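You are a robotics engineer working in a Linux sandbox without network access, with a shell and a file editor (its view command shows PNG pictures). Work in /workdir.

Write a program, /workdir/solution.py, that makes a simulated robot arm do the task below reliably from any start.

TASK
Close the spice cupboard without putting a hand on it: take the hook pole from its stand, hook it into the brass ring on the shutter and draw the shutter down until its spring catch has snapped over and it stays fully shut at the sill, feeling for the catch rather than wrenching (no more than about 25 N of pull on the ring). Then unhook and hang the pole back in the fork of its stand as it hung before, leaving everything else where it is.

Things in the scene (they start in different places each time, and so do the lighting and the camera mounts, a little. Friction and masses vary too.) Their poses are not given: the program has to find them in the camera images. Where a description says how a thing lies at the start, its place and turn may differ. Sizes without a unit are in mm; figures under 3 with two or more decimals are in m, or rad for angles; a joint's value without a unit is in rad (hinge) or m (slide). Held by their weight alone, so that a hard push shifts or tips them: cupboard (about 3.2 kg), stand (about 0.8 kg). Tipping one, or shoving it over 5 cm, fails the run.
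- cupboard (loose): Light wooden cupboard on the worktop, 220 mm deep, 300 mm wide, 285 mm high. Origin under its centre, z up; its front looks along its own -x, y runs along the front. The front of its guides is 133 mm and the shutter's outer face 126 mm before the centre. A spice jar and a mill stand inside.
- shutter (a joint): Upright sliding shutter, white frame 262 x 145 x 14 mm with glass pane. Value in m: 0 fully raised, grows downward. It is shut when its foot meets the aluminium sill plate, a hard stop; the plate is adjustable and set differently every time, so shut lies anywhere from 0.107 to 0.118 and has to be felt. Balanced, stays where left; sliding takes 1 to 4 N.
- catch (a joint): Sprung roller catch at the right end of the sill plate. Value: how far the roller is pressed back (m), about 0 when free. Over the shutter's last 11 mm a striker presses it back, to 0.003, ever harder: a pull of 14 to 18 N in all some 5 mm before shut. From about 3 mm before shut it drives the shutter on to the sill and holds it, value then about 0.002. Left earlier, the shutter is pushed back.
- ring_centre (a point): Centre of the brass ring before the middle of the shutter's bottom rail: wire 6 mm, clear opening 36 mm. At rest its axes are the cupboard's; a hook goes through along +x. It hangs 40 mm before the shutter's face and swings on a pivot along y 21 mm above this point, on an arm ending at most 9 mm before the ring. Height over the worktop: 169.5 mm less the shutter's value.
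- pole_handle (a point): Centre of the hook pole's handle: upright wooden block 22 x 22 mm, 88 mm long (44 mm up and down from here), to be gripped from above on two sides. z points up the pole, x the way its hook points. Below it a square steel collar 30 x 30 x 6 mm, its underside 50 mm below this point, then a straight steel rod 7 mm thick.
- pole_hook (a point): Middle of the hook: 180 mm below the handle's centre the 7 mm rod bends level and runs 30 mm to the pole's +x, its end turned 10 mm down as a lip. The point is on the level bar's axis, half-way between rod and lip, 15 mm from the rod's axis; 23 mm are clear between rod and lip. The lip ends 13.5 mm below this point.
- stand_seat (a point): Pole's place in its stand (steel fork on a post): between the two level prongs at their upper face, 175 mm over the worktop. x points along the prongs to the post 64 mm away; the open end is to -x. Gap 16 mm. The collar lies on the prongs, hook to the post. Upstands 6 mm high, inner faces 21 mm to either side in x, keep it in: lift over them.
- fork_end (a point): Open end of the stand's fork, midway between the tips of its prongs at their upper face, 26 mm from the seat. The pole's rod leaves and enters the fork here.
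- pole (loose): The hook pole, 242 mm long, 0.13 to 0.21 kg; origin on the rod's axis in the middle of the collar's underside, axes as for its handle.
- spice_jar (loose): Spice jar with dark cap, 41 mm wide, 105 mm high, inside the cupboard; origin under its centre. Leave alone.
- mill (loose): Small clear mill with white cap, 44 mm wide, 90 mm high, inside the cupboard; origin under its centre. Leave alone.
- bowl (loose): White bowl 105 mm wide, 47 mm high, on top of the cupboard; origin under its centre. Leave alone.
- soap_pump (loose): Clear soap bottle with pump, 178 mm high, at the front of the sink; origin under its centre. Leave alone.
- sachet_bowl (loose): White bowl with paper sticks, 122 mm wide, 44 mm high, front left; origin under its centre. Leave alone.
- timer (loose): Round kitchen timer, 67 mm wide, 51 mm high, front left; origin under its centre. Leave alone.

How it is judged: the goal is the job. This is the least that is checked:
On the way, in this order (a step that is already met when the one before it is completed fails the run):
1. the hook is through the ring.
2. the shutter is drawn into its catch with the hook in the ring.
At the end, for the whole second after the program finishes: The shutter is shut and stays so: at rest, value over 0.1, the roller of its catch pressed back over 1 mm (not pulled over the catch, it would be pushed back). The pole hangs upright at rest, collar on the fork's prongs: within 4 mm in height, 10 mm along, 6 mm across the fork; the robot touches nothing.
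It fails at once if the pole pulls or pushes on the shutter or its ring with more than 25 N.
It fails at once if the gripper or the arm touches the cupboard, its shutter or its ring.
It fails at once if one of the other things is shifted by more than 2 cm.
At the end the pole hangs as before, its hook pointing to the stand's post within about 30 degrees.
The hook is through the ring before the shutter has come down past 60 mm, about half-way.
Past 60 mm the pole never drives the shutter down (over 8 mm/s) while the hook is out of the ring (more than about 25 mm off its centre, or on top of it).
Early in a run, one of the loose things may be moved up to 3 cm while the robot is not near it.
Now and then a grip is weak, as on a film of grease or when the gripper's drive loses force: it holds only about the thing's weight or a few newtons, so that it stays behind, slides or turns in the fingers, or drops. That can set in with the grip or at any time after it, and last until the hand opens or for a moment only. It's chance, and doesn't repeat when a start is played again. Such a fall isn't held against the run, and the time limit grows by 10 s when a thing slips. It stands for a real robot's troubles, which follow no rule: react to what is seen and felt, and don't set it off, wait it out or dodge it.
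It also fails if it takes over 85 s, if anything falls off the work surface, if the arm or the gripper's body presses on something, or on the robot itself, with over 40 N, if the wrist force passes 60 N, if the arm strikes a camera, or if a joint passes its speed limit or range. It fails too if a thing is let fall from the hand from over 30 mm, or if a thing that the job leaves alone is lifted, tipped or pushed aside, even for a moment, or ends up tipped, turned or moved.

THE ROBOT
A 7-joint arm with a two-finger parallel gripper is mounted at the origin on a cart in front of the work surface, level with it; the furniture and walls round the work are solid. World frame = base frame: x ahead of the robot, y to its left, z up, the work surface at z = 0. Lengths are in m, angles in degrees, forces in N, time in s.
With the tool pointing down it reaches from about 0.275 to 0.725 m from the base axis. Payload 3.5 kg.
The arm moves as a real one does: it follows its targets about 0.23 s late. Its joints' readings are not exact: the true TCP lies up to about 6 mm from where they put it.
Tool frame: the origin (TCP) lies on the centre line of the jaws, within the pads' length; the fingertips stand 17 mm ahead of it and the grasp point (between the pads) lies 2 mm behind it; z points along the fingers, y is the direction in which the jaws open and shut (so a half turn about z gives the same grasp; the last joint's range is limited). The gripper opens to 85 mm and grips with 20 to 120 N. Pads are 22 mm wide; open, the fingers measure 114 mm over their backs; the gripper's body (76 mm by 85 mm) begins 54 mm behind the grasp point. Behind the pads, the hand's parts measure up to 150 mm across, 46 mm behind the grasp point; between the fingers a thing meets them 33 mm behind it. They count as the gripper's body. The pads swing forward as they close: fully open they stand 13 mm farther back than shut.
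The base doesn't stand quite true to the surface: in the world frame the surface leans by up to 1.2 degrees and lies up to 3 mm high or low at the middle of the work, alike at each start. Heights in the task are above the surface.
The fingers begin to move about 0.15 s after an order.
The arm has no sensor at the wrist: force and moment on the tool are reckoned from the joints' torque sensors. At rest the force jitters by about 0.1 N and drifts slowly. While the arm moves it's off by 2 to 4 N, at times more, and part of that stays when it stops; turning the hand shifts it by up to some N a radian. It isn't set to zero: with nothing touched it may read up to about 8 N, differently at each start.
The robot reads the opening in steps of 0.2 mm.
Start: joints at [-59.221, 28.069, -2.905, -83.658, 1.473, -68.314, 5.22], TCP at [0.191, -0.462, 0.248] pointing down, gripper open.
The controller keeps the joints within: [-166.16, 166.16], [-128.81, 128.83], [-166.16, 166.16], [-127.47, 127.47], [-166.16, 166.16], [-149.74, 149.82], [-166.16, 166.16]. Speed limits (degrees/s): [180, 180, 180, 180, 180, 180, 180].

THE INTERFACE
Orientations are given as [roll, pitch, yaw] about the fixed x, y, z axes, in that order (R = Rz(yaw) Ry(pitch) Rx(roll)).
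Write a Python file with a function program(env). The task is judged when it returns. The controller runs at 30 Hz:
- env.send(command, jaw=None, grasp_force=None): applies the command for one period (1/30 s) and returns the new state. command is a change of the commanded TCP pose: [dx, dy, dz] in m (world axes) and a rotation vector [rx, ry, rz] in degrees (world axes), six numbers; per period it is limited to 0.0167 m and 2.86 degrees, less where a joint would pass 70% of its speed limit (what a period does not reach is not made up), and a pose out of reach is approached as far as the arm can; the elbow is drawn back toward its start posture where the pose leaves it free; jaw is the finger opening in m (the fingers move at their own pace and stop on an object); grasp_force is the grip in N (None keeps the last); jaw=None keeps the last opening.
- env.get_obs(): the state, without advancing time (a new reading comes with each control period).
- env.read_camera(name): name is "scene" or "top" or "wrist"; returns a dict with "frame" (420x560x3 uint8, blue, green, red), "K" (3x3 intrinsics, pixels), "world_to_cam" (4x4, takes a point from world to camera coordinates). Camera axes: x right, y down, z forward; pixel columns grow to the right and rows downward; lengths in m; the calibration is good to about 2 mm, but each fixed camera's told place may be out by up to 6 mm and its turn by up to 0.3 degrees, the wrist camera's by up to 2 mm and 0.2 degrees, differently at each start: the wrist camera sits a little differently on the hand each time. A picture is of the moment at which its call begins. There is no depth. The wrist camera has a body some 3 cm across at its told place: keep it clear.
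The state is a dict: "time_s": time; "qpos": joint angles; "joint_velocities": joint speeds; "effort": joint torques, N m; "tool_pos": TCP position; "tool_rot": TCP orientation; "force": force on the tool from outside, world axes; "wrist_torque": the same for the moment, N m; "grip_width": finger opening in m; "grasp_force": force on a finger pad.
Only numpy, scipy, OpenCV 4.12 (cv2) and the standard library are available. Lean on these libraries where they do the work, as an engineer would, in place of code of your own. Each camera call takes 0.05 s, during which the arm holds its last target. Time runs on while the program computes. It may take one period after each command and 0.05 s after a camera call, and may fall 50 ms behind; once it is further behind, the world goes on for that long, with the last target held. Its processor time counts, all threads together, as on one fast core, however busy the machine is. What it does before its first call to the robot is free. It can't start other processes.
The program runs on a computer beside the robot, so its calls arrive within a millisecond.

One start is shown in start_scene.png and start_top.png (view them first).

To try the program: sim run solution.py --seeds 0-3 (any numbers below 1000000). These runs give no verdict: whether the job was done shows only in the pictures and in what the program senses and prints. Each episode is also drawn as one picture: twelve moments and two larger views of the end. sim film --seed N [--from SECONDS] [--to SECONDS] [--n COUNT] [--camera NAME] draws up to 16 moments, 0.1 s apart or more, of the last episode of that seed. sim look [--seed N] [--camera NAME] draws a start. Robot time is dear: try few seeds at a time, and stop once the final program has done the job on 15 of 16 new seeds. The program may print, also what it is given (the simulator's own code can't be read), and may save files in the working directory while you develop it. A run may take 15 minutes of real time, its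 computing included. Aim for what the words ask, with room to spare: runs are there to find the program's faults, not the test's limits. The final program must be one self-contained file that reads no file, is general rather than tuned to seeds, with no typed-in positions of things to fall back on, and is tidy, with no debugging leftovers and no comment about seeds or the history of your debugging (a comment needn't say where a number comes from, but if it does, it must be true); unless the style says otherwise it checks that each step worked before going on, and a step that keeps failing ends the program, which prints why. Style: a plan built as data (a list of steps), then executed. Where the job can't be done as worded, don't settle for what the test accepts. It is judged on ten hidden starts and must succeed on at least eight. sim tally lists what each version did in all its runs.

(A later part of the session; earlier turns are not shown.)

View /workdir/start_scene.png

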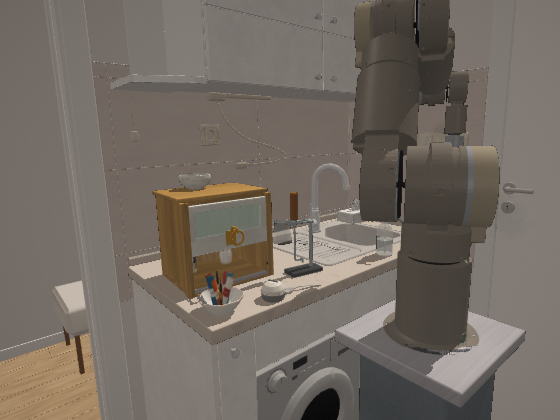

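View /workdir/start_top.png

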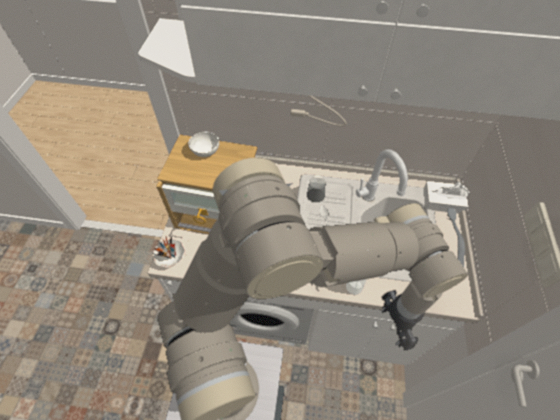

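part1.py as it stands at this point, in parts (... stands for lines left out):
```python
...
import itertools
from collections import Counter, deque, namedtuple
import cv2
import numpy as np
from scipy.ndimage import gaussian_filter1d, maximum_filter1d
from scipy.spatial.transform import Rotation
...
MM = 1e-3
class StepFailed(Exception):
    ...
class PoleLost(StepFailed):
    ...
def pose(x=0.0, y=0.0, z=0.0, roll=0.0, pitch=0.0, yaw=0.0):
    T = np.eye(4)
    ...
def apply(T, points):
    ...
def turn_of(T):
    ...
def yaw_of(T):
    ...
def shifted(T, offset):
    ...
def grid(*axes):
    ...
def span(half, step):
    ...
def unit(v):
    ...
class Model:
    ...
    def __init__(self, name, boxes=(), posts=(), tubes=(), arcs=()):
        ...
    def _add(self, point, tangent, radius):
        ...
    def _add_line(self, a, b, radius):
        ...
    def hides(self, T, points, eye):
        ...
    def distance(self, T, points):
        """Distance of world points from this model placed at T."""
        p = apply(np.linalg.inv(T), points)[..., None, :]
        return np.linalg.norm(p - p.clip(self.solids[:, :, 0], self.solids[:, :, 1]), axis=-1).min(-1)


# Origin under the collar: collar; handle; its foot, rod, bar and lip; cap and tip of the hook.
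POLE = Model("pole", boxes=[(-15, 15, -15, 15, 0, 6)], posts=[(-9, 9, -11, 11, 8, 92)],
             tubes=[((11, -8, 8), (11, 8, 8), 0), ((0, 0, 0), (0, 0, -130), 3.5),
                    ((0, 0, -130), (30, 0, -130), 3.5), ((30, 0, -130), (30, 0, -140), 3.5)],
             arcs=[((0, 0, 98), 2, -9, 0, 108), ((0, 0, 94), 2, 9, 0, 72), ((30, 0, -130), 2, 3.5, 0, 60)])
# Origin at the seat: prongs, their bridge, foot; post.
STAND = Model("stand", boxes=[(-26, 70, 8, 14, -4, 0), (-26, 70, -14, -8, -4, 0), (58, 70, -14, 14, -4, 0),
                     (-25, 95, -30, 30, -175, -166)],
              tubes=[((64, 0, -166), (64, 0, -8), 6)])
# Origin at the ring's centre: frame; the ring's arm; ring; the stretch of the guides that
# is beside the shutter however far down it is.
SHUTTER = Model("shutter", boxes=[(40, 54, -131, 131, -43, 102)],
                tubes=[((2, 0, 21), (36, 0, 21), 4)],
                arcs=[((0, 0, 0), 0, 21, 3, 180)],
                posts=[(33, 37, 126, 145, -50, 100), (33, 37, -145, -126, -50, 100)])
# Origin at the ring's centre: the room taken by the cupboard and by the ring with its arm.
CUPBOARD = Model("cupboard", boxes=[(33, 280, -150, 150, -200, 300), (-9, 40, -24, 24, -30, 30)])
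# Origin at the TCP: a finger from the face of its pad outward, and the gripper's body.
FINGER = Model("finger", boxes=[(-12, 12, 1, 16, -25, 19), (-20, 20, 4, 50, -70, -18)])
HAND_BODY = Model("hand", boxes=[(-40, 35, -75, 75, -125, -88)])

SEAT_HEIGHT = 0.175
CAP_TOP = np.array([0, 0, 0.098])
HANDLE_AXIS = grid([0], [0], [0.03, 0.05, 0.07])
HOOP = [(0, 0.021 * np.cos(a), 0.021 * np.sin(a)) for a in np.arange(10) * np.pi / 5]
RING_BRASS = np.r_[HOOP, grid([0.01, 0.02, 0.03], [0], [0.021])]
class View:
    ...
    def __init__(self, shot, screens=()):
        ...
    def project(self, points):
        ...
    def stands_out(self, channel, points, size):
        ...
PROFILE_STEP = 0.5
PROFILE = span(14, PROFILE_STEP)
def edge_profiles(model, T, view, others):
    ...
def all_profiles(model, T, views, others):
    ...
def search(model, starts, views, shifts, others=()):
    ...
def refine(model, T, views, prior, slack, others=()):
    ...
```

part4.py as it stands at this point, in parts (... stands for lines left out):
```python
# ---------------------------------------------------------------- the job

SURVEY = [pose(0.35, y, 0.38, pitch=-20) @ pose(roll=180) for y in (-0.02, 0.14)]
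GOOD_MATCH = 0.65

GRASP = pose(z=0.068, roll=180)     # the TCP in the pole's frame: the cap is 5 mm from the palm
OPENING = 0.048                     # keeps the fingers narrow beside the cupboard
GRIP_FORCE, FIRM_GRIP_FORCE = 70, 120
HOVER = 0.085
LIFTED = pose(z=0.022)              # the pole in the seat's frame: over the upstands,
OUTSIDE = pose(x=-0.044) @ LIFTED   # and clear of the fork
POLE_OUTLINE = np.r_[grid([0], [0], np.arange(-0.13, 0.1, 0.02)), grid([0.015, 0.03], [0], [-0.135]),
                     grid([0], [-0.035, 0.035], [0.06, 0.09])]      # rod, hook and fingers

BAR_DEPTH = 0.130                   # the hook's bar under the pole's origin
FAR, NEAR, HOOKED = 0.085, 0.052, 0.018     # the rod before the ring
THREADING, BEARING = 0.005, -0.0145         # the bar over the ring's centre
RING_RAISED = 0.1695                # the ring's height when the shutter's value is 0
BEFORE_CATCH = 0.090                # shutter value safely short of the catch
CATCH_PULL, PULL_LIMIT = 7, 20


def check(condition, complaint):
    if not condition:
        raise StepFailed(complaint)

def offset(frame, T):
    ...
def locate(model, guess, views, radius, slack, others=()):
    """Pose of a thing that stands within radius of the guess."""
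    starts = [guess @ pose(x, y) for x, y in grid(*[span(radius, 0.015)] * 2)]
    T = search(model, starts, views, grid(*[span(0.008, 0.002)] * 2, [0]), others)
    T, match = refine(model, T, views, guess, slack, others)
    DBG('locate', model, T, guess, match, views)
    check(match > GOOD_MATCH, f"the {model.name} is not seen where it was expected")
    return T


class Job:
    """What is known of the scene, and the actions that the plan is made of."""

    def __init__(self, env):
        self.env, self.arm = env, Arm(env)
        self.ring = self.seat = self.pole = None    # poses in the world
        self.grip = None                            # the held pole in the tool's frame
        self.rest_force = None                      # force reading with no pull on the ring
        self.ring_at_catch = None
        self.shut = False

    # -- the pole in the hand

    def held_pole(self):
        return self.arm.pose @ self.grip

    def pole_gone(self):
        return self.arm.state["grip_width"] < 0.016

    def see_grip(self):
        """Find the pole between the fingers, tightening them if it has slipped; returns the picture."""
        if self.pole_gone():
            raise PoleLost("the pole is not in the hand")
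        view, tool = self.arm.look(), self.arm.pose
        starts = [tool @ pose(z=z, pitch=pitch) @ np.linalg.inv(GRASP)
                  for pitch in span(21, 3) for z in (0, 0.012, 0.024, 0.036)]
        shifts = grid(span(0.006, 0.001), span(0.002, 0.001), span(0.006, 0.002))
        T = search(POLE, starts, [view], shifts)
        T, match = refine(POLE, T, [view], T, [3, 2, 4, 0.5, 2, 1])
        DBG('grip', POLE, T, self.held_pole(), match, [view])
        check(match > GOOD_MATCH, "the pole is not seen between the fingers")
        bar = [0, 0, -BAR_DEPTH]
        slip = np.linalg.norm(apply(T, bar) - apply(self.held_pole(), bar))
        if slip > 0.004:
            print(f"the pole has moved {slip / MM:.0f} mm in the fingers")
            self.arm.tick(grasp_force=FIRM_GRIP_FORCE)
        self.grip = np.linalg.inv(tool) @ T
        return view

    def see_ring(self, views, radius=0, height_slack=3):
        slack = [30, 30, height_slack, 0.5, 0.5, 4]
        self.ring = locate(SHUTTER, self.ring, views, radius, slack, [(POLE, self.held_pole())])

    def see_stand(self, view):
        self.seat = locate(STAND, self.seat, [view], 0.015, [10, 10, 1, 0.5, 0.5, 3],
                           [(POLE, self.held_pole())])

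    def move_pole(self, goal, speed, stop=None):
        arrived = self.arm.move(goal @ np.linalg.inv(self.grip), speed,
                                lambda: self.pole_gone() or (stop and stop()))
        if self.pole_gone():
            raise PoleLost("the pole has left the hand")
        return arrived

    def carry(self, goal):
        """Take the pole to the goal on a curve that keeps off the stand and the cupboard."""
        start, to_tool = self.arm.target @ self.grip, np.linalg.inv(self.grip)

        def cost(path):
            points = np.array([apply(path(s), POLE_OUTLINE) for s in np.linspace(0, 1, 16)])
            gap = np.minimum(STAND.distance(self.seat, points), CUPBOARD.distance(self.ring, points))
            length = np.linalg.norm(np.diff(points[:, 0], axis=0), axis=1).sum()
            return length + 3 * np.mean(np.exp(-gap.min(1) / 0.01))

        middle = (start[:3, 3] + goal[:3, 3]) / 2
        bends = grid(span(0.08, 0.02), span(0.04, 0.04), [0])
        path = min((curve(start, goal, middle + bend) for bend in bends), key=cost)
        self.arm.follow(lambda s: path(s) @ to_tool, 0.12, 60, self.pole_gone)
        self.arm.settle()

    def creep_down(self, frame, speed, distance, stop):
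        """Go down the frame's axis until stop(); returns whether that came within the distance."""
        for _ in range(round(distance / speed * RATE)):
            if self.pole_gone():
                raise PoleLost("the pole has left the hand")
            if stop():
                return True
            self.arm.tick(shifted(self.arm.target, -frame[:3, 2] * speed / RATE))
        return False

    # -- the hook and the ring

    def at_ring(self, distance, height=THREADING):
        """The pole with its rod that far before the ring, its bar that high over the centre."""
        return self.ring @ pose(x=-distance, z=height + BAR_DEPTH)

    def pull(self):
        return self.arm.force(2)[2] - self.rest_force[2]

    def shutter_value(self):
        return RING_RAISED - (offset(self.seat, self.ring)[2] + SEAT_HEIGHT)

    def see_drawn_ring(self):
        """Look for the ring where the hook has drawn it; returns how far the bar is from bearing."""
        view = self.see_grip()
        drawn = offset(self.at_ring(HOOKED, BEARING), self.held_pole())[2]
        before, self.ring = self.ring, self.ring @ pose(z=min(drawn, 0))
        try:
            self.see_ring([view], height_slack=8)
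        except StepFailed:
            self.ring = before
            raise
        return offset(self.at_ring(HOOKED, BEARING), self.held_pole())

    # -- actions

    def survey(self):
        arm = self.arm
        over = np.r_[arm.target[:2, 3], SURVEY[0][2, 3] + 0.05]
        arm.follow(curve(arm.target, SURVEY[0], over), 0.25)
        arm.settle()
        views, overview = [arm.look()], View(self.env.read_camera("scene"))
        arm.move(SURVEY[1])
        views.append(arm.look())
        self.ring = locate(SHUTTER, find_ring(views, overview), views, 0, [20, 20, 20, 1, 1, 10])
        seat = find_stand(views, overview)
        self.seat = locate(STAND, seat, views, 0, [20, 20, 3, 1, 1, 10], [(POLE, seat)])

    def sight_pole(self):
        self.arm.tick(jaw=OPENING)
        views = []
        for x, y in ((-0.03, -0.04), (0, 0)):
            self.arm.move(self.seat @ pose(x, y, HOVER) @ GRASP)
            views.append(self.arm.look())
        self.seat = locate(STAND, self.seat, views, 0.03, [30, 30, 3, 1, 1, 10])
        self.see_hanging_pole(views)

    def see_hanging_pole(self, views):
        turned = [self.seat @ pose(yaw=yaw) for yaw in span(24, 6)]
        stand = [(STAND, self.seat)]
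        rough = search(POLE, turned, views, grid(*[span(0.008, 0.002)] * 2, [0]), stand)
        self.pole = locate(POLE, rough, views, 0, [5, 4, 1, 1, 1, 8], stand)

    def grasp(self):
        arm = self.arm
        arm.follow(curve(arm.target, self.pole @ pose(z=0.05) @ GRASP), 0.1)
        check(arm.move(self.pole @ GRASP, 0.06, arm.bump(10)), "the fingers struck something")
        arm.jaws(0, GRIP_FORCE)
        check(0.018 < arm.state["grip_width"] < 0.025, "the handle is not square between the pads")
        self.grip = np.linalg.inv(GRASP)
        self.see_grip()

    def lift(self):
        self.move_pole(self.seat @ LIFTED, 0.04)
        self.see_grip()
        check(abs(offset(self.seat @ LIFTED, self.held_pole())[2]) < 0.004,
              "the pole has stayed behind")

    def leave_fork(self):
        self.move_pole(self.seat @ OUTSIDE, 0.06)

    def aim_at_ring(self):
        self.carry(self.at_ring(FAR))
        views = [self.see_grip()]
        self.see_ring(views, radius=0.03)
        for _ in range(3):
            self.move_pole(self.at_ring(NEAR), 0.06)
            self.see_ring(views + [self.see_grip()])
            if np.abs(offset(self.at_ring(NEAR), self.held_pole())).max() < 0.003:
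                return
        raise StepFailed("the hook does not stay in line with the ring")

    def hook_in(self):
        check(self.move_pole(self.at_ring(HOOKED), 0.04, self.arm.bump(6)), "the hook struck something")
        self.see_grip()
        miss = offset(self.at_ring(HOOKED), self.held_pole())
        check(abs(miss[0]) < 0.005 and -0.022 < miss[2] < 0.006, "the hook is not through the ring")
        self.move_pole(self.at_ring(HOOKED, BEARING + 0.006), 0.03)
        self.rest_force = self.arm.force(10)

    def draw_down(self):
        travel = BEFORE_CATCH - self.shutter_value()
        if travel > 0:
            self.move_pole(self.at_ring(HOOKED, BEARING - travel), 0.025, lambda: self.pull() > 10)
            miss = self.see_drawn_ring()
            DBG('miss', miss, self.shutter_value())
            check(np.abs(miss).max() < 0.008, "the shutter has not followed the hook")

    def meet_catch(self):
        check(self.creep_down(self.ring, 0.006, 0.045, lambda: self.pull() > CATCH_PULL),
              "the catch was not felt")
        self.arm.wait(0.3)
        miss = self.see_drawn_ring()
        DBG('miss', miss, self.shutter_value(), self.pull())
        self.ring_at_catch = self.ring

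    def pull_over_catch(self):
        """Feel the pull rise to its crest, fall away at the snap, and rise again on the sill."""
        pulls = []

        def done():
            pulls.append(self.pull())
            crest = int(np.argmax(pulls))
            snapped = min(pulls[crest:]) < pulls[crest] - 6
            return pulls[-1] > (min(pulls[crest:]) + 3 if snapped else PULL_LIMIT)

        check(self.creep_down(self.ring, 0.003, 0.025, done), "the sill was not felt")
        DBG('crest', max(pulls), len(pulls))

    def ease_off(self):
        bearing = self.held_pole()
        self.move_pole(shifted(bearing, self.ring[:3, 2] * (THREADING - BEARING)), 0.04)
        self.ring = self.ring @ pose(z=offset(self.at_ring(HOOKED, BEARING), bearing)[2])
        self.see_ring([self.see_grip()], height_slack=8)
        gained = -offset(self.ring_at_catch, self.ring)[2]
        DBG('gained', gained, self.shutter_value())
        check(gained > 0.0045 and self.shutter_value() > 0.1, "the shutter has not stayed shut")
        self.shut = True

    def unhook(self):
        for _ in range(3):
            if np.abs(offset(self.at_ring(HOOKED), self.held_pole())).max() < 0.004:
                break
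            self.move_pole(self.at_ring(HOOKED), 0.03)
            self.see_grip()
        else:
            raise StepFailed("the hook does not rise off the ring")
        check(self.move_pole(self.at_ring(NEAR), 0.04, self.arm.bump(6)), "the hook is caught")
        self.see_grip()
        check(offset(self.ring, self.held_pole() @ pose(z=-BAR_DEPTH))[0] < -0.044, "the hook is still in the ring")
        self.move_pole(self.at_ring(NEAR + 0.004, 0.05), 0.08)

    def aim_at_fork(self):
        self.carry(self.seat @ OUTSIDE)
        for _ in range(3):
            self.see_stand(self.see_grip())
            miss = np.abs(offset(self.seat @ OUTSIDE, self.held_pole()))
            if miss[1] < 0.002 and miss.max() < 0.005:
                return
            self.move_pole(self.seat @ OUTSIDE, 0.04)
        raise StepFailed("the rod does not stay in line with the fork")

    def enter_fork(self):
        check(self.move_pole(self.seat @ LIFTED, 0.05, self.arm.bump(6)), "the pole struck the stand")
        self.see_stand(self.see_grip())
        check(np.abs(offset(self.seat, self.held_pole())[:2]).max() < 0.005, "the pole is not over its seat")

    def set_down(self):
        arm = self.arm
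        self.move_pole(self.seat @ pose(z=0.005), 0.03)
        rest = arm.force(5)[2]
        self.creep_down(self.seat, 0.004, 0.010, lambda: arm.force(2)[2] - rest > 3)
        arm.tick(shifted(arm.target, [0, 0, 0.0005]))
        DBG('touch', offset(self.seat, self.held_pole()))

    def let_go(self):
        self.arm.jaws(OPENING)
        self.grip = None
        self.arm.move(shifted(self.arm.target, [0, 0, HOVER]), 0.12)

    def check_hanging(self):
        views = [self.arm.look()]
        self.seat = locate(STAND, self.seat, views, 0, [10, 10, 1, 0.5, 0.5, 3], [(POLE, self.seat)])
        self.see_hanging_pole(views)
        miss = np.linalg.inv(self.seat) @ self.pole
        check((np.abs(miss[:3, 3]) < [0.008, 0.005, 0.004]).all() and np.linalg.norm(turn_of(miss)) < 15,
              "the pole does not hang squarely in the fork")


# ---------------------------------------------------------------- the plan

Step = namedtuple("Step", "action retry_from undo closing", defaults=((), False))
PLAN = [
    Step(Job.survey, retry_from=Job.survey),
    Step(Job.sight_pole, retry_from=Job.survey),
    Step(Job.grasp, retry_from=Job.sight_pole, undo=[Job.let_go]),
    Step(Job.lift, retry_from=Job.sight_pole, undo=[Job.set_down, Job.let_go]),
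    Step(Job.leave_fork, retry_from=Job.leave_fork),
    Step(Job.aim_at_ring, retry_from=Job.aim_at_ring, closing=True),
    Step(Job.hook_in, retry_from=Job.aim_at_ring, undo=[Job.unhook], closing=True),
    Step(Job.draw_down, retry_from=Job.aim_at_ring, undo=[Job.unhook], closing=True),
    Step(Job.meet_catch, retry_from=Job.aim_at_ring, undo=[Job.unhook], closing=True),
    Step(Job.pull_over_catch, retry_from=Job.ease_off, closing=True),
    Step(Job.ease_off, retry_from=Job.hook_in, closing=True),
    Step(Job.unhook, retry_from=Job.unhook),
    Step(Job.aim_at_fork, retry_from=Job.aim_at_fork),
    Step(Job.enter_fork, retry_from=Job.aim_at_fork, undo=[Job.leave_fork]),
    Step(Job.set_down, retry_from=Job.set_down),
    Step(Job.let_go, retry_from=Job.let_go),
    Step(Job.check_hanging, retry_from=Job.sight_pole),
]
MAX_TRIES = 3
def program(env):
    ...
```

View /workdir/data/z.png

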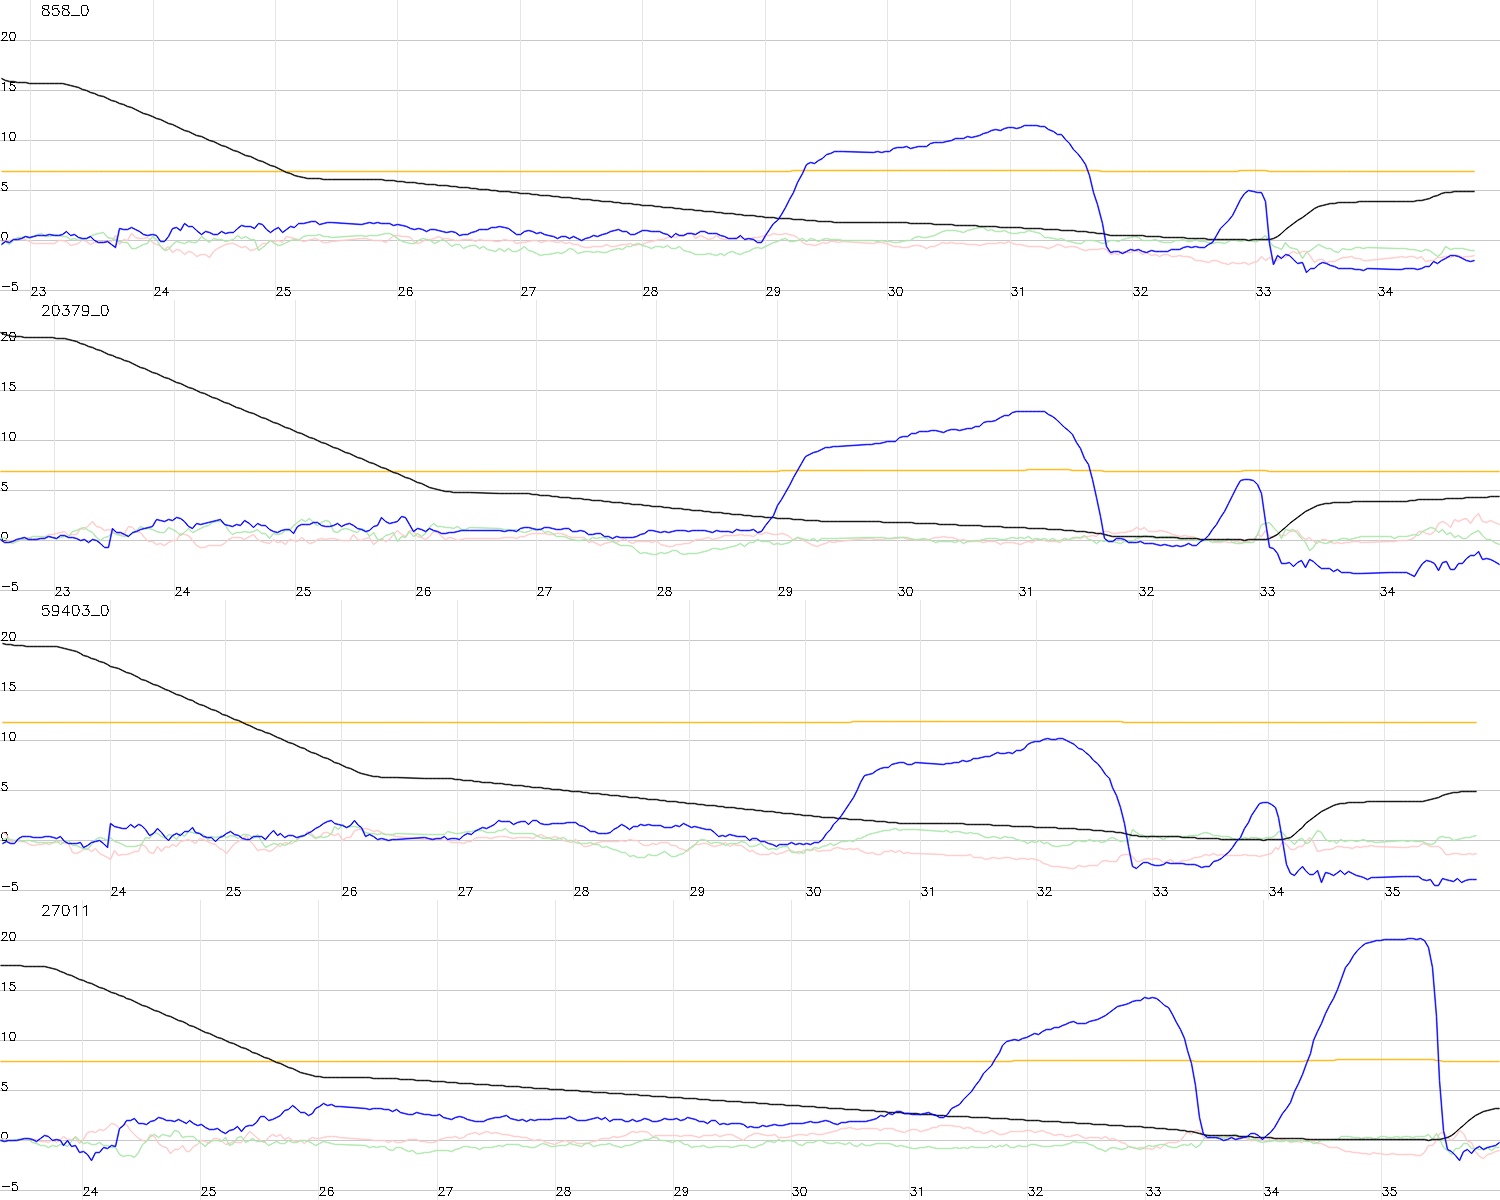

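```bash
cd /workdir; python3 - <<'E'
s=open('part1.py').read()
s=s.replace("posts=[(-9, 9, -11, 11, 8, 92)]","posts=[(-7, 7, -11, 11, 8, 92)]").replace("((11, -8, 8), (11, 8, 8), 0)","((11, -8, 9), (11, 8, 9), 0)")
s=s.replace("((0, 0, 98), 2, -9, 0, 108), ((0, 0, 94), 2, 9, 0, 72)","((0, 0, 97), 2, -8.75, 0, 108), ((0, 0, 95), 2, 9, 0, 72)")
a=s.index("# Origin at the ring's centre: the room");b=s.index("# Origin at the TCP")
s=s[:a]+'''# Room to keep out of: round the ring, from its centre; the cupboard, from the worktop under it.
RING_ROOM = Model("ring", boxes=[(-9, 40, -24, 24, -30, 30)])
CUPBOARD = Model("cupboard", boxes=[(33, 56, -145, 145, 0, 272), (56, 276, -150, 150, 0, 285)])
'''+s[b:]
open('part1.py','w').write(s)
s=open('part4.py').read()
def rep(a,b):
    global s
    assert s.count(a)==1,a
    s=s.replace(a,b)
def body(name,new):
    global s
    a=s.index(f"    def {name}(");b=s.index("\n    def ",a+5) if "\n    def " in s[a+5:] else None
    c=s.find("\n    # --",a,b)
    s=s[:a]+new.strip("\n")+"\n"+s[(c if c>0 else b):]
a=s.index("LIFTED = ");b=s.index("BAR_DEPTH = ")
s=s[:a]+'''# The pole in the seat's frame: just over the upstands, and with its collar higher than the
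# cupboard, which may stand close to the fork's end, while its hook is still under the prongs.
LOOSE, LIFTED = pose(z=0.014), pose(z=0.114)
POLE_OUTLINE = np.r_[grid([0], [0], np.arange(-0.13, 0, 0.008)), grid([0.015, 0.03], [0], [-0.13, -0.14]),
                     grid([-0.012, 0.012], [-0.012, 0.012], [0.004]),
                     grid([0], [-0.04, 0.04], [0.05])]      # rod, hook, collar and fingertips

'''+s[b:]
rep("CATCH_PULL, PULL_LIMIT = 7, 20","CATCH_PULL, PULL_LIMIT = 4.5, 17.5  # on top of what the sliding takes")
rep("""    T = search(model, starts, views, grid(*[span(0.008, 0.002)] * 2, [0]), others)
""","""    shifts = grid(span(0.008, 0.002), span(0.008, 0.002), span(slack[2] * MM, 0.003))
    T = search(model, starts, views, shifts, others)
""")
rep("views, 0, [20, 20, 20, 1, 1, 10])","views, 0, [20, 20, 12, 1, 1, 10])")
rep("        self.rest_force = None                      # force reading with no pull on the ring\n","        self.sliding_force = None                   # upward force reading just before the catch\n")
rep("span(0.002, 0.001), span(0.006, 0.002))","span(0.002, 0.001), span(0.006, 0.0015))")
rep("[3, 2, 4, 0.5, 2, 1]","[3, 2, 6, 0.5, 2, 1]")
body("carry",'''
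    def clearance(self, poses):
        """Least distance of the pole and the fingertips from stand and cupboard, at each pose."""
        points = np.array([apply(T, POLE_OUTLINE) for T in poses])
        under_ring = self.ring @ pose(z=self.shutter_value() - RING_RAISED)
        things = (STAND, self.seat), (RING_ROOM, self.ring), (CUPBOARD, under_ring)
        return np.min([model.distance(T, points) for model, T in things], (0, 2))

    def outside_fork(self):
        """The lifted pole past the fork's open end, where it has most room."""
        poses = [self.seat @ LIFTED @ pose(x=-x) for x in np.arange(0.033, 0.048, 0.002)]
        DBG('room', self.clearance(poses))
        return poses[self.clearance(poses).argmax()]

    def carry(self, goal):
        """Take the pole to the goal on a curve that keeps off the stand and the cupboard."""
        start, to_tool = self.arm.target @ self.grip, np.linalg.inv(self.grip)
        stations = (1 - np.cos(np.linspace(0, np.pi, 18)[1:-1])) / 2

        def cost(path):
            poses = [path(s) for s in stations]
            length = np.linalg.norm(np.diff([T[:3, 3] for T in poses], axis=0), axis=1).sum()
            return length + 5 * np.mean(np.exp(-self.clearance(poses) / 0.008))

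        middle = (start[:3, 3] + goal[:3, 3]) / 2
        bends = grid(span(0.075, 0.025), span(0.08, 0.04), [0])
        path = min((curve(start, goal, middle + bend) for bend in bends), key=cost)
        DBG('path', (path(.5)[:3,3]-middle)*2, self.clearance([path(s) for s in stations])*1e3//1)
        self.arm.follow(lambda s: path(s) @ to_tool, 0.12, 60, self.pole_gone)
        self.arm.settle()
''')
body("pull",'''
    def upward_force(self):
        return self.arm.force(2)[2]
''')
body("lift",'''
    def lift(self):
        for height, speed in ((LOOSE, 0.04), (LIFTED, 0.12)):
            self.move_pole(self.seat @ height, speed)
            view = self.see_grip()
            check(abs(offset(self.seat @ height, self.held_pole())[2]) < 0.004,
                  "the pole has stayed behind")
        self.see_stand(view)
''')
body("leave_fork",'''
    def leave_fork(self):
        check(self.move_pole(self.outside_fork(), 0.05, self.arm.bump(6)), "the pole struck something")
''')
rep("""        self.move_pole(self.at_ring(HOOKED, BEARING + 0.006), 0.03)
        self.rest_force = self.arm.force(10)
""","")
rep("0.025, lambda: self.pull() > 10)","0.03, self.arm.bump(10))")
body("meet_catch",'''
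    def meet_catch(self):
        recent = deque(maxlen=RATE * 2 // 3)

        def felt():
            recent.append(self.upward_force())
            return recent[-1] > min(recent) + CATCH_PULL

        check(self.creep_down(self.ring, 0.006, 0.05, felt), "the catch was not felt")
        self.sliding_force = min(recent)
        self.arm.wait(0.3)
        miss = self.see_drawn_ring()
        DBG('miss', miss, self.shutter_value(), self.upward_force() - self.sliding_force)
        self.ring_at_catch = self.ring
''')
rep("pulls.append(self.pull())","pulls.append(self.upward_force() - self.sliding_force)")
rep("self.move_pole(self.at_ring(NEAR + 0.004, 0.05), 0.08)","self.move_pole(self.at_ring(NEAR + 0.004, self.shutter_value() - 0.04), 0.1)")
body("aim_at_fork",'''
    def aim_at_fork(self):
        self.carry(self.outside_fork())
        for _ in range(3):
            self.see_stand(self.see_grip())
            goal = self.outside_fork()
            miss = np.abs(offset(goal, self.held_pole()))
            if (miss < [0.006, 0.002, 0.003]).all():
                return
            self.move_pole(goal, 0.04)
        raise StepFailed("the rod does not stay in line with the fork")
''')
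body("enter_fork",'''
    def enter_fork(self):
        check(self.move_pole(self.seat @ LIFTED, 0.05, self.arm.bump(6)), "the pole struck the stand")
        self.see_stand(self.see_grip())
        check(np.abs(offset(self.seat, self.held_pole())[:2]).max() < 0.005, "the pole is not over its seat")
''')
body("set_down",'''
    def set_down(self):
        arm = self.arm
        if offset(self.seat @ LOOSE, self.held_pole())[2] > 0.005:
            self.move_pole(self.seat @ LOOSE, 0.1)
            self.see_stand(self.see_grip())
        self.move_pole(self.seat @ pose(z=0.004), 0.03)
        rest = arm.force(5)[2]
        self.creep_down(self.seat, 0.004, 0.010, lambda: self.upward_force() - rest > 3)
        arm.tick(shifted(arm.target, [0, 0, 0.0005]))
        DBG('touch', offset(self.seat, self.held_pole()))
''')
open('part4.py','w').write(s)
s=open('devtail.py').read()
s=s.replace("        _pk.dump(","""        g=[(round(o['time_s'],1),round(o['grasp_force'])) for o in _obs];print('grip force',[b for a,b in zip(g,g[1:]) if abs(a[1]-b[1])>6])
        _pk.dump(""")
open('devtail.py','w').write(s)
E
cat part1.py part2.py part3.py part4.py devtail.py > dev.py; sim run dev.py --seeds 2,6,12 2>&1 | cut -c1-170
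```

```text
seed 2: ran (53.28 s, 3.36 s of it while the program computed)
  peaks (forces smoothed over 0.04 s; joint_speed as a share of its limit): {'wrist_N': 11.9, 'joint_speed': 0.25}
  printed:
    0.00 survey
       5.2 locate SHUTTER [478.5 224.4 148.4] [ -0.2  -1.3 -11.4] d [-2.4  0.8  8.4] [-0.2 -1.3  0.6] m 0.73
       5.2 locate STAND [502.3   9.5 171.5] [  0.8  -0.5 -82.6] d [-0.8 -2.  -3.5] [ 0.8 -0.5  1.4] m 0.92
    6.03 sight_pole
       9.8 locate STAND [503.1  12.1 174.6] [  0.7  -0.3 -82.4] d [-2.4  1.2  3.2] [-0.   0.2  0.2] m 0.83
       9.8 locate POLE [504.   12.1 174.2] [  0.9  -0.9 -82.9] d [ 0.1  0.9 -0.4] [ 0.2 -0.6 -0.4] m 0.90
    10.06 grasp
       12.7 grip POLE [503.9  11.3 174. ] [  0.9  -0.9 -82.3] d [ 1.7  0.  -0. ] [ 0.  -0.1  0.5] m 0.95
    12.89 lift
       13.9 grip POLE [502.8  12.3 188. ] [  0.7  -0.3 -82.3] d [-0.1 -0.  -0.2] [-0.   0.   0.1] m 0.97
       15.8 grip POLE [501.6  12.8 288.9] [  0.8   0.1 -82.2] d [-0.4  0.1  0.3] [0.  0.4 0.2] m 0.98
       15.8 locate STAND [503.2  12.1 174.7] [  0.7  -0.3 -82.3] d [-0.   0.   0.1] [-0.1 -0.   0.1] m 0.97
    16.02 leave_fork
           room [0.0106 0.0094 0.0084 0.0077 0.0075 0.0075 0.0075 0.0076]
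    17.32 aim_at_ring
           path [-0.075 -0.08   0.   ] [10.  9. 12. 16. 24. 35. 43. 48. 57. 66. 74. 60. 48. 44. 45. 46.]
       20.3 grip POLE [392.3 241.8 281.3] [ -0.3  -1.3 -11.5] d [-0.1 -0.1 -0.1] [-0.1  0.1 -0.1] m 0.98
       20.3 locate SHUTTER [477.8 225.8 147.7] [ -0.4  -1.1 -11.8] d [-1.   1.3 -0.6] [-0.2  0.2 -0.4] m 0.92
       21.9 grip POLE [424.4 238.  281.9] [ -0.3  -1.  -11.7] d [-0.   0.1  0.2] [0.1 0.1 0.1] m 0.98
       21.9 locate SHUTTER [477.7 225.8 147.7] [ -0.4  -1.  -11.7] d [-0.1 -0.1  0. ] [0.  0.1 0. ] m 0.89
    22.14 hook_in
       23.8 grip POLE [458.9 229.9 282.2] [ -0.5  -1.5 -11.4] d [ 0.4 -0.1 -0.3] [-0.1 -0.4  0.4] m 0.94
    24.04 draw_down
       27.5 grip POLE [458.9 230.6 192.9] [ -0.4  -1.2 -12.1] d [ 0.1 -0.1 -0.5] [-0.1 -0.3 -0.4] m 0.96
       27.5 locate SHUTTER [479.1 224.6  77.4] [ -0.3  -1.1 -11.7] d [ 0.3 -0.4 -0.3] [ 0.  -0.1  0. ] m 0.85
           miss [-0.0007  0.0011  0.0004] 0.0906
    27.73 meet_catch
       31.7 grip POLE [460.  230.4 171.7] [ -0.3  -1.3 -12.1] d [-0.   0.   0.1] [0. 0. 0.] m 0.96
       31.7 locate SHUTTER [479.4 224.3  56.7] [ -0.3  -1.1 -11.7] d [-0.  -0.1  0.1] [0. 0. 0.] m 0.87
           miss [-0.0001  0.0014 -0.0001] 0.1113 7.2491
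    31.88 pull_over_catch
           crest 10.9104 94
    34.98 ease_off
       36.1 grip POLE [459.  230.6 181.6] [ -0.3  -0.9 -12.3] d [-0.2  0.1  0.2] [ 0.1  0.2 -0.2] m 0.96
       36.1 locate SHUTTER [479.9 224.2  46.8] [ -0.3  -1.2 -11.7] d [ 0.3  0.1 -0.6] [ 0.  -0.1 -0. ] m 0.85
           gained 0.0099 0.1212
    36.33 unhook
       37.7 grip POLE [426.5 236.  181. ] [ -0.3  -1.1 -11.7] d [-0.2  0.   0.1] [ 0.   0.1 -0. ] m 0.99
    39.49 aim_at_fork
           room [0.0109 0.0096 0.0085 0.0077 0.0073 0.0073 0.0073 0.0073]
           path [-0.075 -0.08   0.   ] [45. 45. 47. 54. 56. 53. 47. 41. 35. 29. 26. 20. 17. 12.  9. 10.]
       42.7 grip POLE [497.2  44.7 288.7] [  0.7  -0.7 -82.3] d [ 0.5  0.  -0.2] [ 0.  -0.4  0.1] m 0.97
       42.7 locate STAND [503.1  12.4 174.8] [  0.7  -0.5 -82.3] d [-0.3 -0.   0.1] [-0.  -0.1 -0. ] m 0.96
           room [0.0108 0.0096 0.0086 0.0079 0.0077 0.0077 0.0077 0.0077]
    42.90 enter_fork
       44.2 grip POLE [501.9  13.9 289.1] [  0.8  -0.  -82.2] d [-0.5  0.   0.4] [0.1 0.5 0. ] m 0.99
       44.2 locate STAND [503.2  11.9 174.9] [  0.7  -0.4 -82.2] d [0.5 0.1 0.1] [0.  0.1 0.1] m 0.97
    44.41 set_down
       46.7 grip POLE [503.   11.3 188.6] [  0.7  -0.8 -82.4] d [ 0.4 -0.  -0.1] [-0.  -0.4 -0.1] m 0.96
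       46.7 locate STAND [503.1  11.7 174.7] [  0.7  -0.4 -82.5] d [ 0.2 -0.2 -0.2] [-0.   0.1 -0.2] m 0.96
           touch [ 0.0001  0.0003 -0.0007]
    49.77 let_go
    51.84 check_hanging
       51.8 locate STAND [503.2  12.  174.8] [  0.7  -0.3 -82.3] d [-0.2  0.1  0.1] [0.  0.  0.1] m 0.97
       51.8 locate POLE [503.9  12.3 174.4] [  1.   -0.9 -82.5] d [-0.2  0.7 -0.5] [ 0.2 -0.5 -0.2] m 0.98
    done: the shutter is shut and the pole hangs in its stand
    grip force [(12.5, 68), (49.9, 0)]
    log 2164_1
seed 6: ran (49.47 s, 3.42 s of it while the program computed)
  peaks (forces smoothed over 0.04 s; joint_speed as a share of its limit): {'wrist_N': 11.23, 'joint_speed': 0.36}
  printed:
    0.00 survey
       5.2 locate SHUTTER [550.9  76.8 119.5] [ 0.1 -1.3 -2.9] d [-0.1 -0.2  0.5] [ 0.1 -1.3  0.1] m 0.78
       5.2 locate STAND [511.   -0.2 170.5] [   0.9    0.2 -103.8] d [ 1.4  2.2 -4.5] [ 0.9  0.2 -1.8] m 0.95
    6.07 sight_pole
       9.9 locate STAND [511.2   1.9 173.2] [   1.     0.1 -103.4] d [-2.1 -0.2  2.7] [ 0.2 -0.1  0.4] m 0.83
       9.9 locate POLE [511.8   5.2 173.9] [   1.2   -0.2 -103.1] d [ 0.7 -0.2  0.7] [ 0.2 -0.2  0.3] m 0.88
    10.23 grasp
       12.9 grip POLE [511.4   4.2 175.9] [   1.2    0.  -102.7] d [ 0.4 -0.4  2.1] [-0.   0.2  0.4] m 0.99
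    13.07 lift
       14.0 grip POLE [510.7   1.9 186.8] [   1.     0.  -103.4] d [ 0.1 -0.   0.1] [ 0. -0.  0.] m 1.00
       15.9 grip POLE [509.2   2.4 287. ] [   1.     0.1 -103.4] d [-0.1  0.  -0.1] [-0.  0.  0.] m 1.00
       15.9 locate STAND [511.2   2.2 173.5] [   1.1    0.1 -103.4] d [-0.3 -0.1  0.4] [0. 0. 0.] m 0.97
    16.17 leave_fork
           room [0.0112 0.0126 0.0142 0.015  0.015  0.015  0.015  0.015 ]
    17.70 aim_at_ring
           path [-0.025  0.08   0.   ] [14. 14. 14. 18. 26. 35. 39. 41. 43. 44. 45. 45. 46. 46. 46. 46.]
       20.3 grip POLE [463.   81.5 252.2] [ 0.1 -1.5 -2.7] d [ 0.1  0.1 -0.4] [ 0.  -0.2  0.2] m 0.98
       20.3 locate SHUTTER [551.2  76.8 118.8] [-0.3 -1.2 -3.2] d [ 0.3  0.  -0.6] [-0.4  0.1 -0.3] m 0.86
       22.0 grip POLE [496.7  80.3 253.2] [-0.3 -1.  -3.2] d [-0.   0.   0.3] [-0.   0.2 -0. ] m 0.99
       22.0 locate SHUTTER [551.   76.7 119.3] [-0.5 -1.2 -3.2] d [-0.2 -0.1  0.4] [-0.2 -0.   0. ] m 0.82
    22.26 hook_in
       23.9 grip POLE [530.8  78.4 253.2] [-0.6 -1.7 -2.9] d [ 0.3 -0.  -0.7] [ 0.  -0.5  0.4] m 0.96
    24.06 draw_down
       26.6 grip POLE [531.6  79.3 193.3] [-0.6 -1.6 -3.5] d [ 0.3 -0.2 -0.6] [-0.2 -0.5 -0.3] m 0.98
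       26.6 locate SHUTTER [551.4  75.8  78.6] [-0.5 -1.1 -3.2] d [-0.3 -0.6  0.5] [-0.   0.1 -0. ] m 0.89
           miss [ 0.0003  0.0014 -0.0005] 0.0899
    26.77 meet_catch
       29.1 grip POLE [532.   79.2 182.6] [-0.5 -1.  -3.7] d [-0.5  0.1  0.9] [ 0.1  0.7 -0.2] m 0.99
       29.1 locate SHUTTER [551.5  75.6  67.5] [-0.5 -1.1 -3.2] d [-0.1 -0.   0.1] [0. 0. 0.] m 0.93
           miss [ 0.0004  0.0015 -0.0001] 0.101 7.2332
    29.32 pull_over_catch
           crest 11.3224 92
    32.35 ease_off
       33.5 grip POLE [531.3  79.3 192.2] [-0.5 -1.  -3.8] d [ 0.1 -0.  -0.2] [-0.  -0.1 -0.1] m 0.99
       33.5 locate SHUTTER [552.5  75.6  57.4] [-0.5 -1.5 -3.2] d [ 0.8  0.1 -1. ] [ 0.  -0.4 -0. ] m 0.89
           gained 0.0101 0.1111
    33.70 unhook
       35.2 grip POLE [497.3  79.8 191.5] [-0.4 -1.3 -3.1] d [-0.1  0.   0.3] [0.  0.2 0.1] m 0.99
    36.87 aim_at_fork
           room [0.0112 0.0126 0.0142 0.015  0.015  0.015  0.015  0.015 ]
           path [0.   0.04 0.  ] [36. 36. 37. 38. 39. 41. 44. 46. 39. 33. 27. 21. 18. 16. 15. 15.]
       39.5 grip POLE [519.1  46.3 288.1] [   1.1    0.1 -103.4] d [-0.1  0.   0.1] [0.1 0.1 0. ] m 0.98
       39.5 locate STAND [511.    1.9 173.9] [   1.1    0.1 -103.3] d [ 0.3 -0.1  0.4] [-0.   0.1  0.1] m 0.98
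           room [0.0112 0.0126 0.0142 0.015  0.015  0.015  0.015  0.015 ]
    39.75 enter_fork
       41.2 grip POLE [509.3   2.5 288. ] [   1.1    0.2 -103.3] d [ 0.  -0.1  0.1] [-0.1  0.1 -0.1] m 0.98
       41.2 locate STAND [511.3   2.2 174.3] [   1.     0.1 -103.4] d [-0.3  0.2  0.3] [-0.  -0.  -0.1] m 0.97
    41.46 set_down
       43.7 grip POLE [510.8   1.8 188.3] [   1.     0.1 -103.6] d [ 0.1 -0.   0.1] [ 0.  -0.  -0.1] m 1.00
       43.7 locate STAND [510.7   1.8 174.4] [   1.1    0.1 -103.6] d [ 0.5 -0.5  0.2] [ 0.1 -0.  -0.1] m 0.96
           touch [0.     0.0003 0.0016]
    45.96 let_go
    48.02 check_hanging
       48.0 locate STAND [510.9   2.1 174.8] [   1.2    0.  -103.3] d [-0.4  0.2  0.3] [ 0.1 -0.   0.2] m 0.97
       48.0 locate POLE [512.    2.5 174.5] [   1.2   -0.2 -103.4] d [-0.6  1.  -0.3] [ 0.  -0.2 -6.1] m 0.97
    done: the shutter is shut and the pole hangs in its stand
    grip force [(12.7, 68), (46.1, 0)]
    log 11988_0
seed 12: ran (50.08 s, 3.42 s of it while the program computed)
  peaks (forces smoothed over 0.04 s; joint_speed as a share of its limit): {'wrist_N': 12.0, 'joint_speed': 0.37}
  printed:
    0.00 survey
       5.2 locate SHUTTER [532.   88.9 139.4] [-0.3 -1.3  6.6] d [-0.3 -2.1  0.4] [-0.3 -1.3  0.6] m 0.78
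       5.2 locate STAND [477.5  24.4 169.8] [   0.8    0.4 -103.3] d [ 0.3  0.6 -5.2] [ 0.8  0.4 -1.3] m 0.94
    6.04 sight_pole
       10.1 locate STAND [478.1  24.8 171.8] [   1.2    0.1 -103.1] d [-0.6  0.5  2. ] [ 0.4 -0.3  0.3] m 0.86
       10.1 locate POLE [478.6  29.1 172.6] [   1.3   -0.4 -100.5] d [-0.3  0.   0.8] [ 0.1 -0.4 -3.4] m 0.89
    10.34 grasp
       13.2 grip POLE [478.4  28.4 174.9] [   1.3   -0.1 -100. ] d [1.2 0.5 2.6] [0.  0.3 0.5] m 0.99
    13.38 lift
       14.3 grip POLE [478.   25.1 185.7] [   1.2    0.1 -103.2] d [-0. -0.  0.] [-0.   0.  -0.1] m 1.00
       16.2 grip POLE [475.6  24.9 285.9] [   1.2    0.1 -103.1] d [ 0.1 -0.   0.1] [-0.  0. -0.] m 0.99
       16.2 locate STAND [478.3  25.1 172. ] [   1.1    0.  -103.2] d [-0.3  0.2  0.2] [-0.1 -0.1 -0.1] m 0.98
    16.41 leave_fork
           room [0.0112 0.0126 0.0142 0.015  0.015  0.015  0.015  0.015 ]
    17.91 aim_at_ring
           path [0.   0.08 0.  ] [14. 14. 14. 16. 21. 28. 35. 35. 34. 34. 35. 37. 40. 41. 38. 36.]
       20.8 grip POLE [444.3  79.8 272. ] [-0.3 -1.5  6.9] d [ 0.   0.  -0.3] [ 0.  -0.2  0.3] m 1.00
       20.8 locate SHUTTER [532.7  89.  137.6] [-0.5 -1.2  6.4] d [ 0.7  0.  -1.8] [-0.2  0.2 -0.2] m 0.90
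       22.5 grip POLE [478.4  83.9 271.9] [-0.5 -1.1  6.4] d [0.  0.  0.2] [0.  0.1 0. ] m 0.99
       22.5 locate SHUTTER [532.5  88.9 137.8] [-0.6 -1.1  6.4] d [-0.2 -0.1  0.2] [-0.1  0.   0. ] m 0.86
    22.70 hook_in
       24.4 grip POLE [512.2  87.5 272.4] [-0.6 -1.2  6.6] d [ 0.1  0.  -0.1] [ 0.  -0.1  0.2] m 0.96
    24.57 draw_down
       27.7 grip POLE [513.4  88.2 192.3] [-0.6 -1.3  6.1] d [ 0.1 -0.1 -0.3] [-0.1 -0.2 -0.3] m 0.94
       27.7 locate SHUTTER [533.3  87.9  77.1] [-0.6 -1.1  6.4] d [-0.6 -0.4 -0.1] [-0.  0.  0.] m 0.89
           miss [0.0005 0.0012 0.0001] 0.0902
    27.95 meet_catch
       29.6 grip POLE [514.2  88.1 185. ] [-0.6 -1.4  6.1] d [0.1 0.  0.1] [ 0. -0.  0.] m 0.95
       29.6 locate SHUTTER [533.5  87.8  70.1] [-0.7 -1.1  6.4] d [ 0.1 -0.1  0.2] [-0. -0.  0.] m 0.90
           miss [ 0.0011  0.0011 -0.0002] 0.0972 7.5145
    29.80 pull_over_catch
           crest 10.263 96
    32.97 ease_off
       34.1 grip POLE [513.4  88.1 194.3] [-0.6 -1.3  6. ] d [-0.1 -0.  -0.2] [-0.   0.  -0.1] m 0.94
       34.1 locate SHUTTER [533.6  87.8  60.3] [-0.7 -1.   6.4] d [-0.   0.1 -0.2] [-0.  0. -0.] m 0.83
           gained 0.0098 0.107
    34.33 unhook
       35.8 grip POLE [479.4  83.3 195.1] [-0.6 -0.7  6.4] d [-0.3  0.1  0.6] [ 0.1  0.4 -0. ] m 0.99
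    37.43 aim_at_fork
           room [0.0112 0.0126 0.0142 0.015  0.015  0.015  0.015  0.015 ]
           path [0.   0.08 0.  ] [31. 32. 33. 34. 36. 38. 41. 45. 49. 41. 33. 25. 19. 16. 15. 15.]
       40.2 grip POLE [485.7  67.3 286.3] [   1.1   -0.  -103.1] d [ 0.1  0.  -0.1] [ 0.  -0.   0.1] m 0.99
       40.2 locate STAND [478.2  24.6 172.3] [   0.9    0.1 -103.4] d [ 0.6 -0.   0.3] [-0.2  0.  -0.2] m 0.96
           room [0.0112 0.0126 0.0142 0.015  0.015  0.015  0.015  0.015 ]
    40.48 enter_fork
       41.9 grip POLE [476.8  25.2 286.1] [   0.9    0.1 -103.6] d [-0.1 -0.1 -0.1] [-0.1 -0.  -0.3] m 0.99
       41.9 locate STAND [478.5  24.9 172.5] [   1.2    0.1 -103.4] d [-0.3  0.3  0.2] [ 0.3  0.  -0.1] m 0.97
    42.16 set_down
       44.1 grip POLE [477.8  24.7 185.8] [   1.1    0.1 -103.3] d [ 0.1 -0.   0. ] [-0.  -0.   0.2] m 0.99
       44.1 locate STAND [477.7  24.5 172.8] [   1.1    0.1 -103.3] d [ 0.5 -0.7  0.3] [-0.1 -0.   0.1] m 0.95
           touch [0.0001 0.0006 0.0021]
    46.57 let_go
    48.63 check_hanging
       48.6 locate STAND [478.1  25.  173. ] [   1.1    0.1 -103.3] d [-0.5  0.3  0.2] [0.1 0.  0. ] m 0.96
       48.6 locate POLE [479.3  25.3 172.8] [   1.3   -0.3 -102.6] d [-0.5  1.1 -0.2] [ 0.2 -0.4 -5.3] m 0.98
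    done: the shutter is shut and the pole hangs in its stand
    grip force [(13.0, 68), (46.7, 0)]
    log 32284_0
seed 2 drawn, picture: /workdir/pics/film_11_2.png
seed 6 drawn, picture: /workdir/pics/film_11_6.png
seed 12 drawn, picture: /workdir/pics/film_11_12.png
3 run
```

```bash
cd /workdir; sed -i 's/^BEFORE_CATCH = 0.090/BEFORE_CATCH = 0.087/; s/^OPENING = 0.048/OPENING = 0.042/' part4.py
cat > summ.py <<'E'
import sys,re
for blk in re.split(r'(?m)^(?=seed \d+: )',open(sys.argv[1]).read()):
    L=blk.splitlines()
    if not L:continue
    ms={}
    for l in L:
        m=re.search(r'(locate|grip) (\w+) .* m ([\d.]+)',l)
        if m:ms.setdefault(m[1]+m[2],[]).append(float(m[3]));continue
        if re.match(r'\s+[\d.]+ \w+$',l) or re.match(r'\s+(printed|room)',l) or 'drawn' in l:continue
        if re.match(r'\s+path',l):print('    path min',min(map(float,l.split('[')[2].strip(' ]').split())));continue
        print(l.replace('peaks (forces smoothed over 0.04 s; joint_speed as a share of its limit)','')[:200])
    print('    min match',{k:min(v) for k,v in ms.items()})
E
cat part1.py part2.py part3.py part4.py devtail.py > dev.py; sim run dev.py --seeds 20-27 > data/o1.txt 2>&1; python3 summ.py data/o1.txt
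```

```text
seed 20: ran (51.93 s, 3.41 s of it while the program computed)
  : {'wrist_N': 12.0, 'joint_speed': 0.33}
    path min 12.0
           miss [-0.0003  0.0016 -0.0002] 0.0869
           miss [ 0.0005  0.0017 -0.0003] 0.1063 6.9997
           crest 9.3704 90
           gained 0.0095 0.1159
    path min 14.0
           touch [-0.      0.0008 -0.0001]
    done: the shutter is shut and the pole hangs in its stand
    grip force [(12.5, 40), (12.6, 68), (48.7, 0)]
    log 44169_0
    min match {'locateSHUTTER': 0.83, 'locateSTAND': 0.78, 'locatePOLE': 0.93, 'gripPOLE': 0.93}
seed 21: ran (50.2 s, 3.42 s of it while the program computed)
  : {'wrist_N': 10.76, 'joint_speed': 0.3}
    path min 14.0
           miss [-0.0006  0.0015  0.0004] 0.0876
           miss [ 0.0002  0.0015 -0.0004] 0.1033 7.8884
           crest 10.9636 94
           gained 0.0097 0.113
    path min 15.0
           touch [0.     0.0007 0.0023]
    done: the shutter is shut and the pole hangs in its stand
    grip force [(12.3, 40), (12.3, 68), (47.0, 0)]
    log 37183_0
    min match {'locateSHUTTER': 0.79, 'locateSTAND': 0.84, 'locatePOLE': 0.87, 'gripPOLE': 0.94}
seed 22: ran (50.86 s, 3.41 s of it while the program computed)
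  : {'wrist_N': 11.55, 'joint_speed': 0.38}
    path min 14.0
           miss [0.0006 0.0012 0.0005] 0.0873
           miss [ 0.0015  0.0011 -0.0001] 0.0974 7.8529
           crest 11.5394 95
           gained 0.0101 0.1075
    path min 15.0
           touch [-0.      0.0004  0.0004]
    done: the shutter is shut and the pole hangs in its stand
    grip force [(12.8, 39), (12.8, 68), (47.6, 0)]
    log 12270_0
    min match {'locateSHUTTER': 0.81, 'locateSTAND': 0.85, 'locatePOLE': 0.9, 'gripPOLE': 0.96}
seed 23: ran (52.49 s, 3.48 s of it while the program computed)
  : {'wrist_N': 11.29, 'joint_speed': 0.26}
    path min 6.0
           miss [-0.0008  0.0013  0.0006] 0.0872
           miss [-0.0003  0.0015  0.0001] 0.1031 9.0704
           crest 11.8414 95
           gained 0.0101 0.1133
    path min 3.0
           touch [ 0.0001  0.0007 -0.    ]
    done: the shutter is shut and the pole hangs in its stand
    grip force [(12.7, 40), (12.7, 68), (49.3, 0)]
    log 48269_0
    min match {'locateSHUTTER': 0.77, 'locateSTAND': 0.81, 'locatePOLE': 0.89, 'gripPOLE': 0.95}
seed 24: ran (53.05 s, 3.47 s of it while the program computed)
  : {'wrist_N': 11.38, 'joint_speed': 0.27}
    path min 7.0
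           miss [-0.001   0.0018  0.0002] 0.0857
    the pole has moved 4 mm in the fingers
           miss [ 0.0007  0.0019 -0.0018] 0.1071 8.1324
           crest 12.2024 92
           gained 0.01 0.1171
    path min 5.0
           touch [0.     0.0004 0.001 ]
    done: the shutter is shut and the pole hangs in its stand
    grip force [(12.8, 39), (12.8, 68), (32.1, 117), (49.8, 7), (49.8, 0)]
    log 5630_0
    min match {'locateSHUTTER': 0.76, 'locateSTAND': 0.81, 'locatePOLE': 0.9, 'gripPOLE': 0.9}
seed 25: ran (52.69 s, 3.44 s of it while the program computed)
  : {'wrist_N': 10.68, 'joint_speed': 0.33}
    path min 12.0
           miss [0.0009 0.0013 0.002 ] 0.0859
           miss [ 0.0008  0.0015 -0.001 ] 0.1083 7.0009
           crest 11.1325 94
           gained 0.0101 0.1184
    path min 14.0
           touch [-0.      0.0007 -0.0001]
    done: the shutter is shut and the pole hangs in its stand
    grip force [(12.5, 38), (12.6, 68), (49.5, 0)]
    log 16134_0
    min match {'locateSHUTTER': 0.75, 'locateSTAND': 0.84, 'locatePOLE': 0.87, 'gripPOLE': 0.9}
seed 26: ran (73.85 s, 5.32 s of it while the program computed)
  : {'wrist_N': 20.9, 'joint_speed': 0.37}
    the pole has moved 4 mm in the fingers
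    lift: the pole has stayed behind
           touch [0.     0.0003 0.0035]
    the pole has moved 4 mm in the fingers
    lift: the pole has stayed behind
           touch [ 0.0004  0.0003 -0.0024]
    path min 13.0
    the pole has moved 5 mm in the fingers
    the pole has moved 5 mm in the fingers
           miss [0.0008 0.0005 0.004 ] 0.0901
           miss [0.0016 0.0005 0.0031] 0.1071 7.2315
           crest 17.514 31
           gained -0.0001 0.1069
    ease_off: the shutter has not stayed shut
           miss [-0.0004  0.0003 -0.0005] 0.1068 9.0156
           crest 17.6759 31
           gained 0.0094 0.1162
    path min 6.0
    aim_at_fork: the stand is not seen where it was expected
    path min 12.0
    aim_at_fork: the stand is not seen where it was expected
    path min 14.0
    aim_at_fork: the stand is not seen where it was expected
    giving up: aim_at_fork failed 3 times
    grip force [(12.5, 39), (12.6, 68), (14.2, 117), (15.8, 8), (15.9, 0), (22.9, 39), (22.9, 68), (24.4, 117), (27.4, 8), (27.4, 0), (34.5, 39), (34.6, 68), (42.0, 117)]
    log 20048_0
    min match {'locateSHUTTER': 0.79, 'locateSTAND': 0.29, 'locatePOLE': 0.88, 'gripPOLE': 0.85}
seed 27: ran (56.94 s, 3.57 s of it while the program computed)
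  : {'wrist_N': 11.1, 'joint_speed': 0.34}
    path min 14.0
           miss [0.0003 0.0012 0.0005] 0.0873
           miss [0.0016 0.0012 0.001 ] 0.1026 6.9159
           crest 11.4226 213
    the pole has moved 7 mm in the fingers
           gained 0.01 0.1126
    path min 15.0
           touch [ 0.0001  0.0004 -0.0038]
    done: the shutter is shut and the pole hangs in its stand
    grip force [(12.4, 40), (12.5, 68), (15.3, 58), (33.9, 69), (38.6, 117), (53.7, 5)]
    log 6391_0
8 run
    min match {'locateSHUTTER': 0.83, 'locateSTAND': 0.83, 'locatePOLE': 0.84, 'gripPOLE': 0.87}
```

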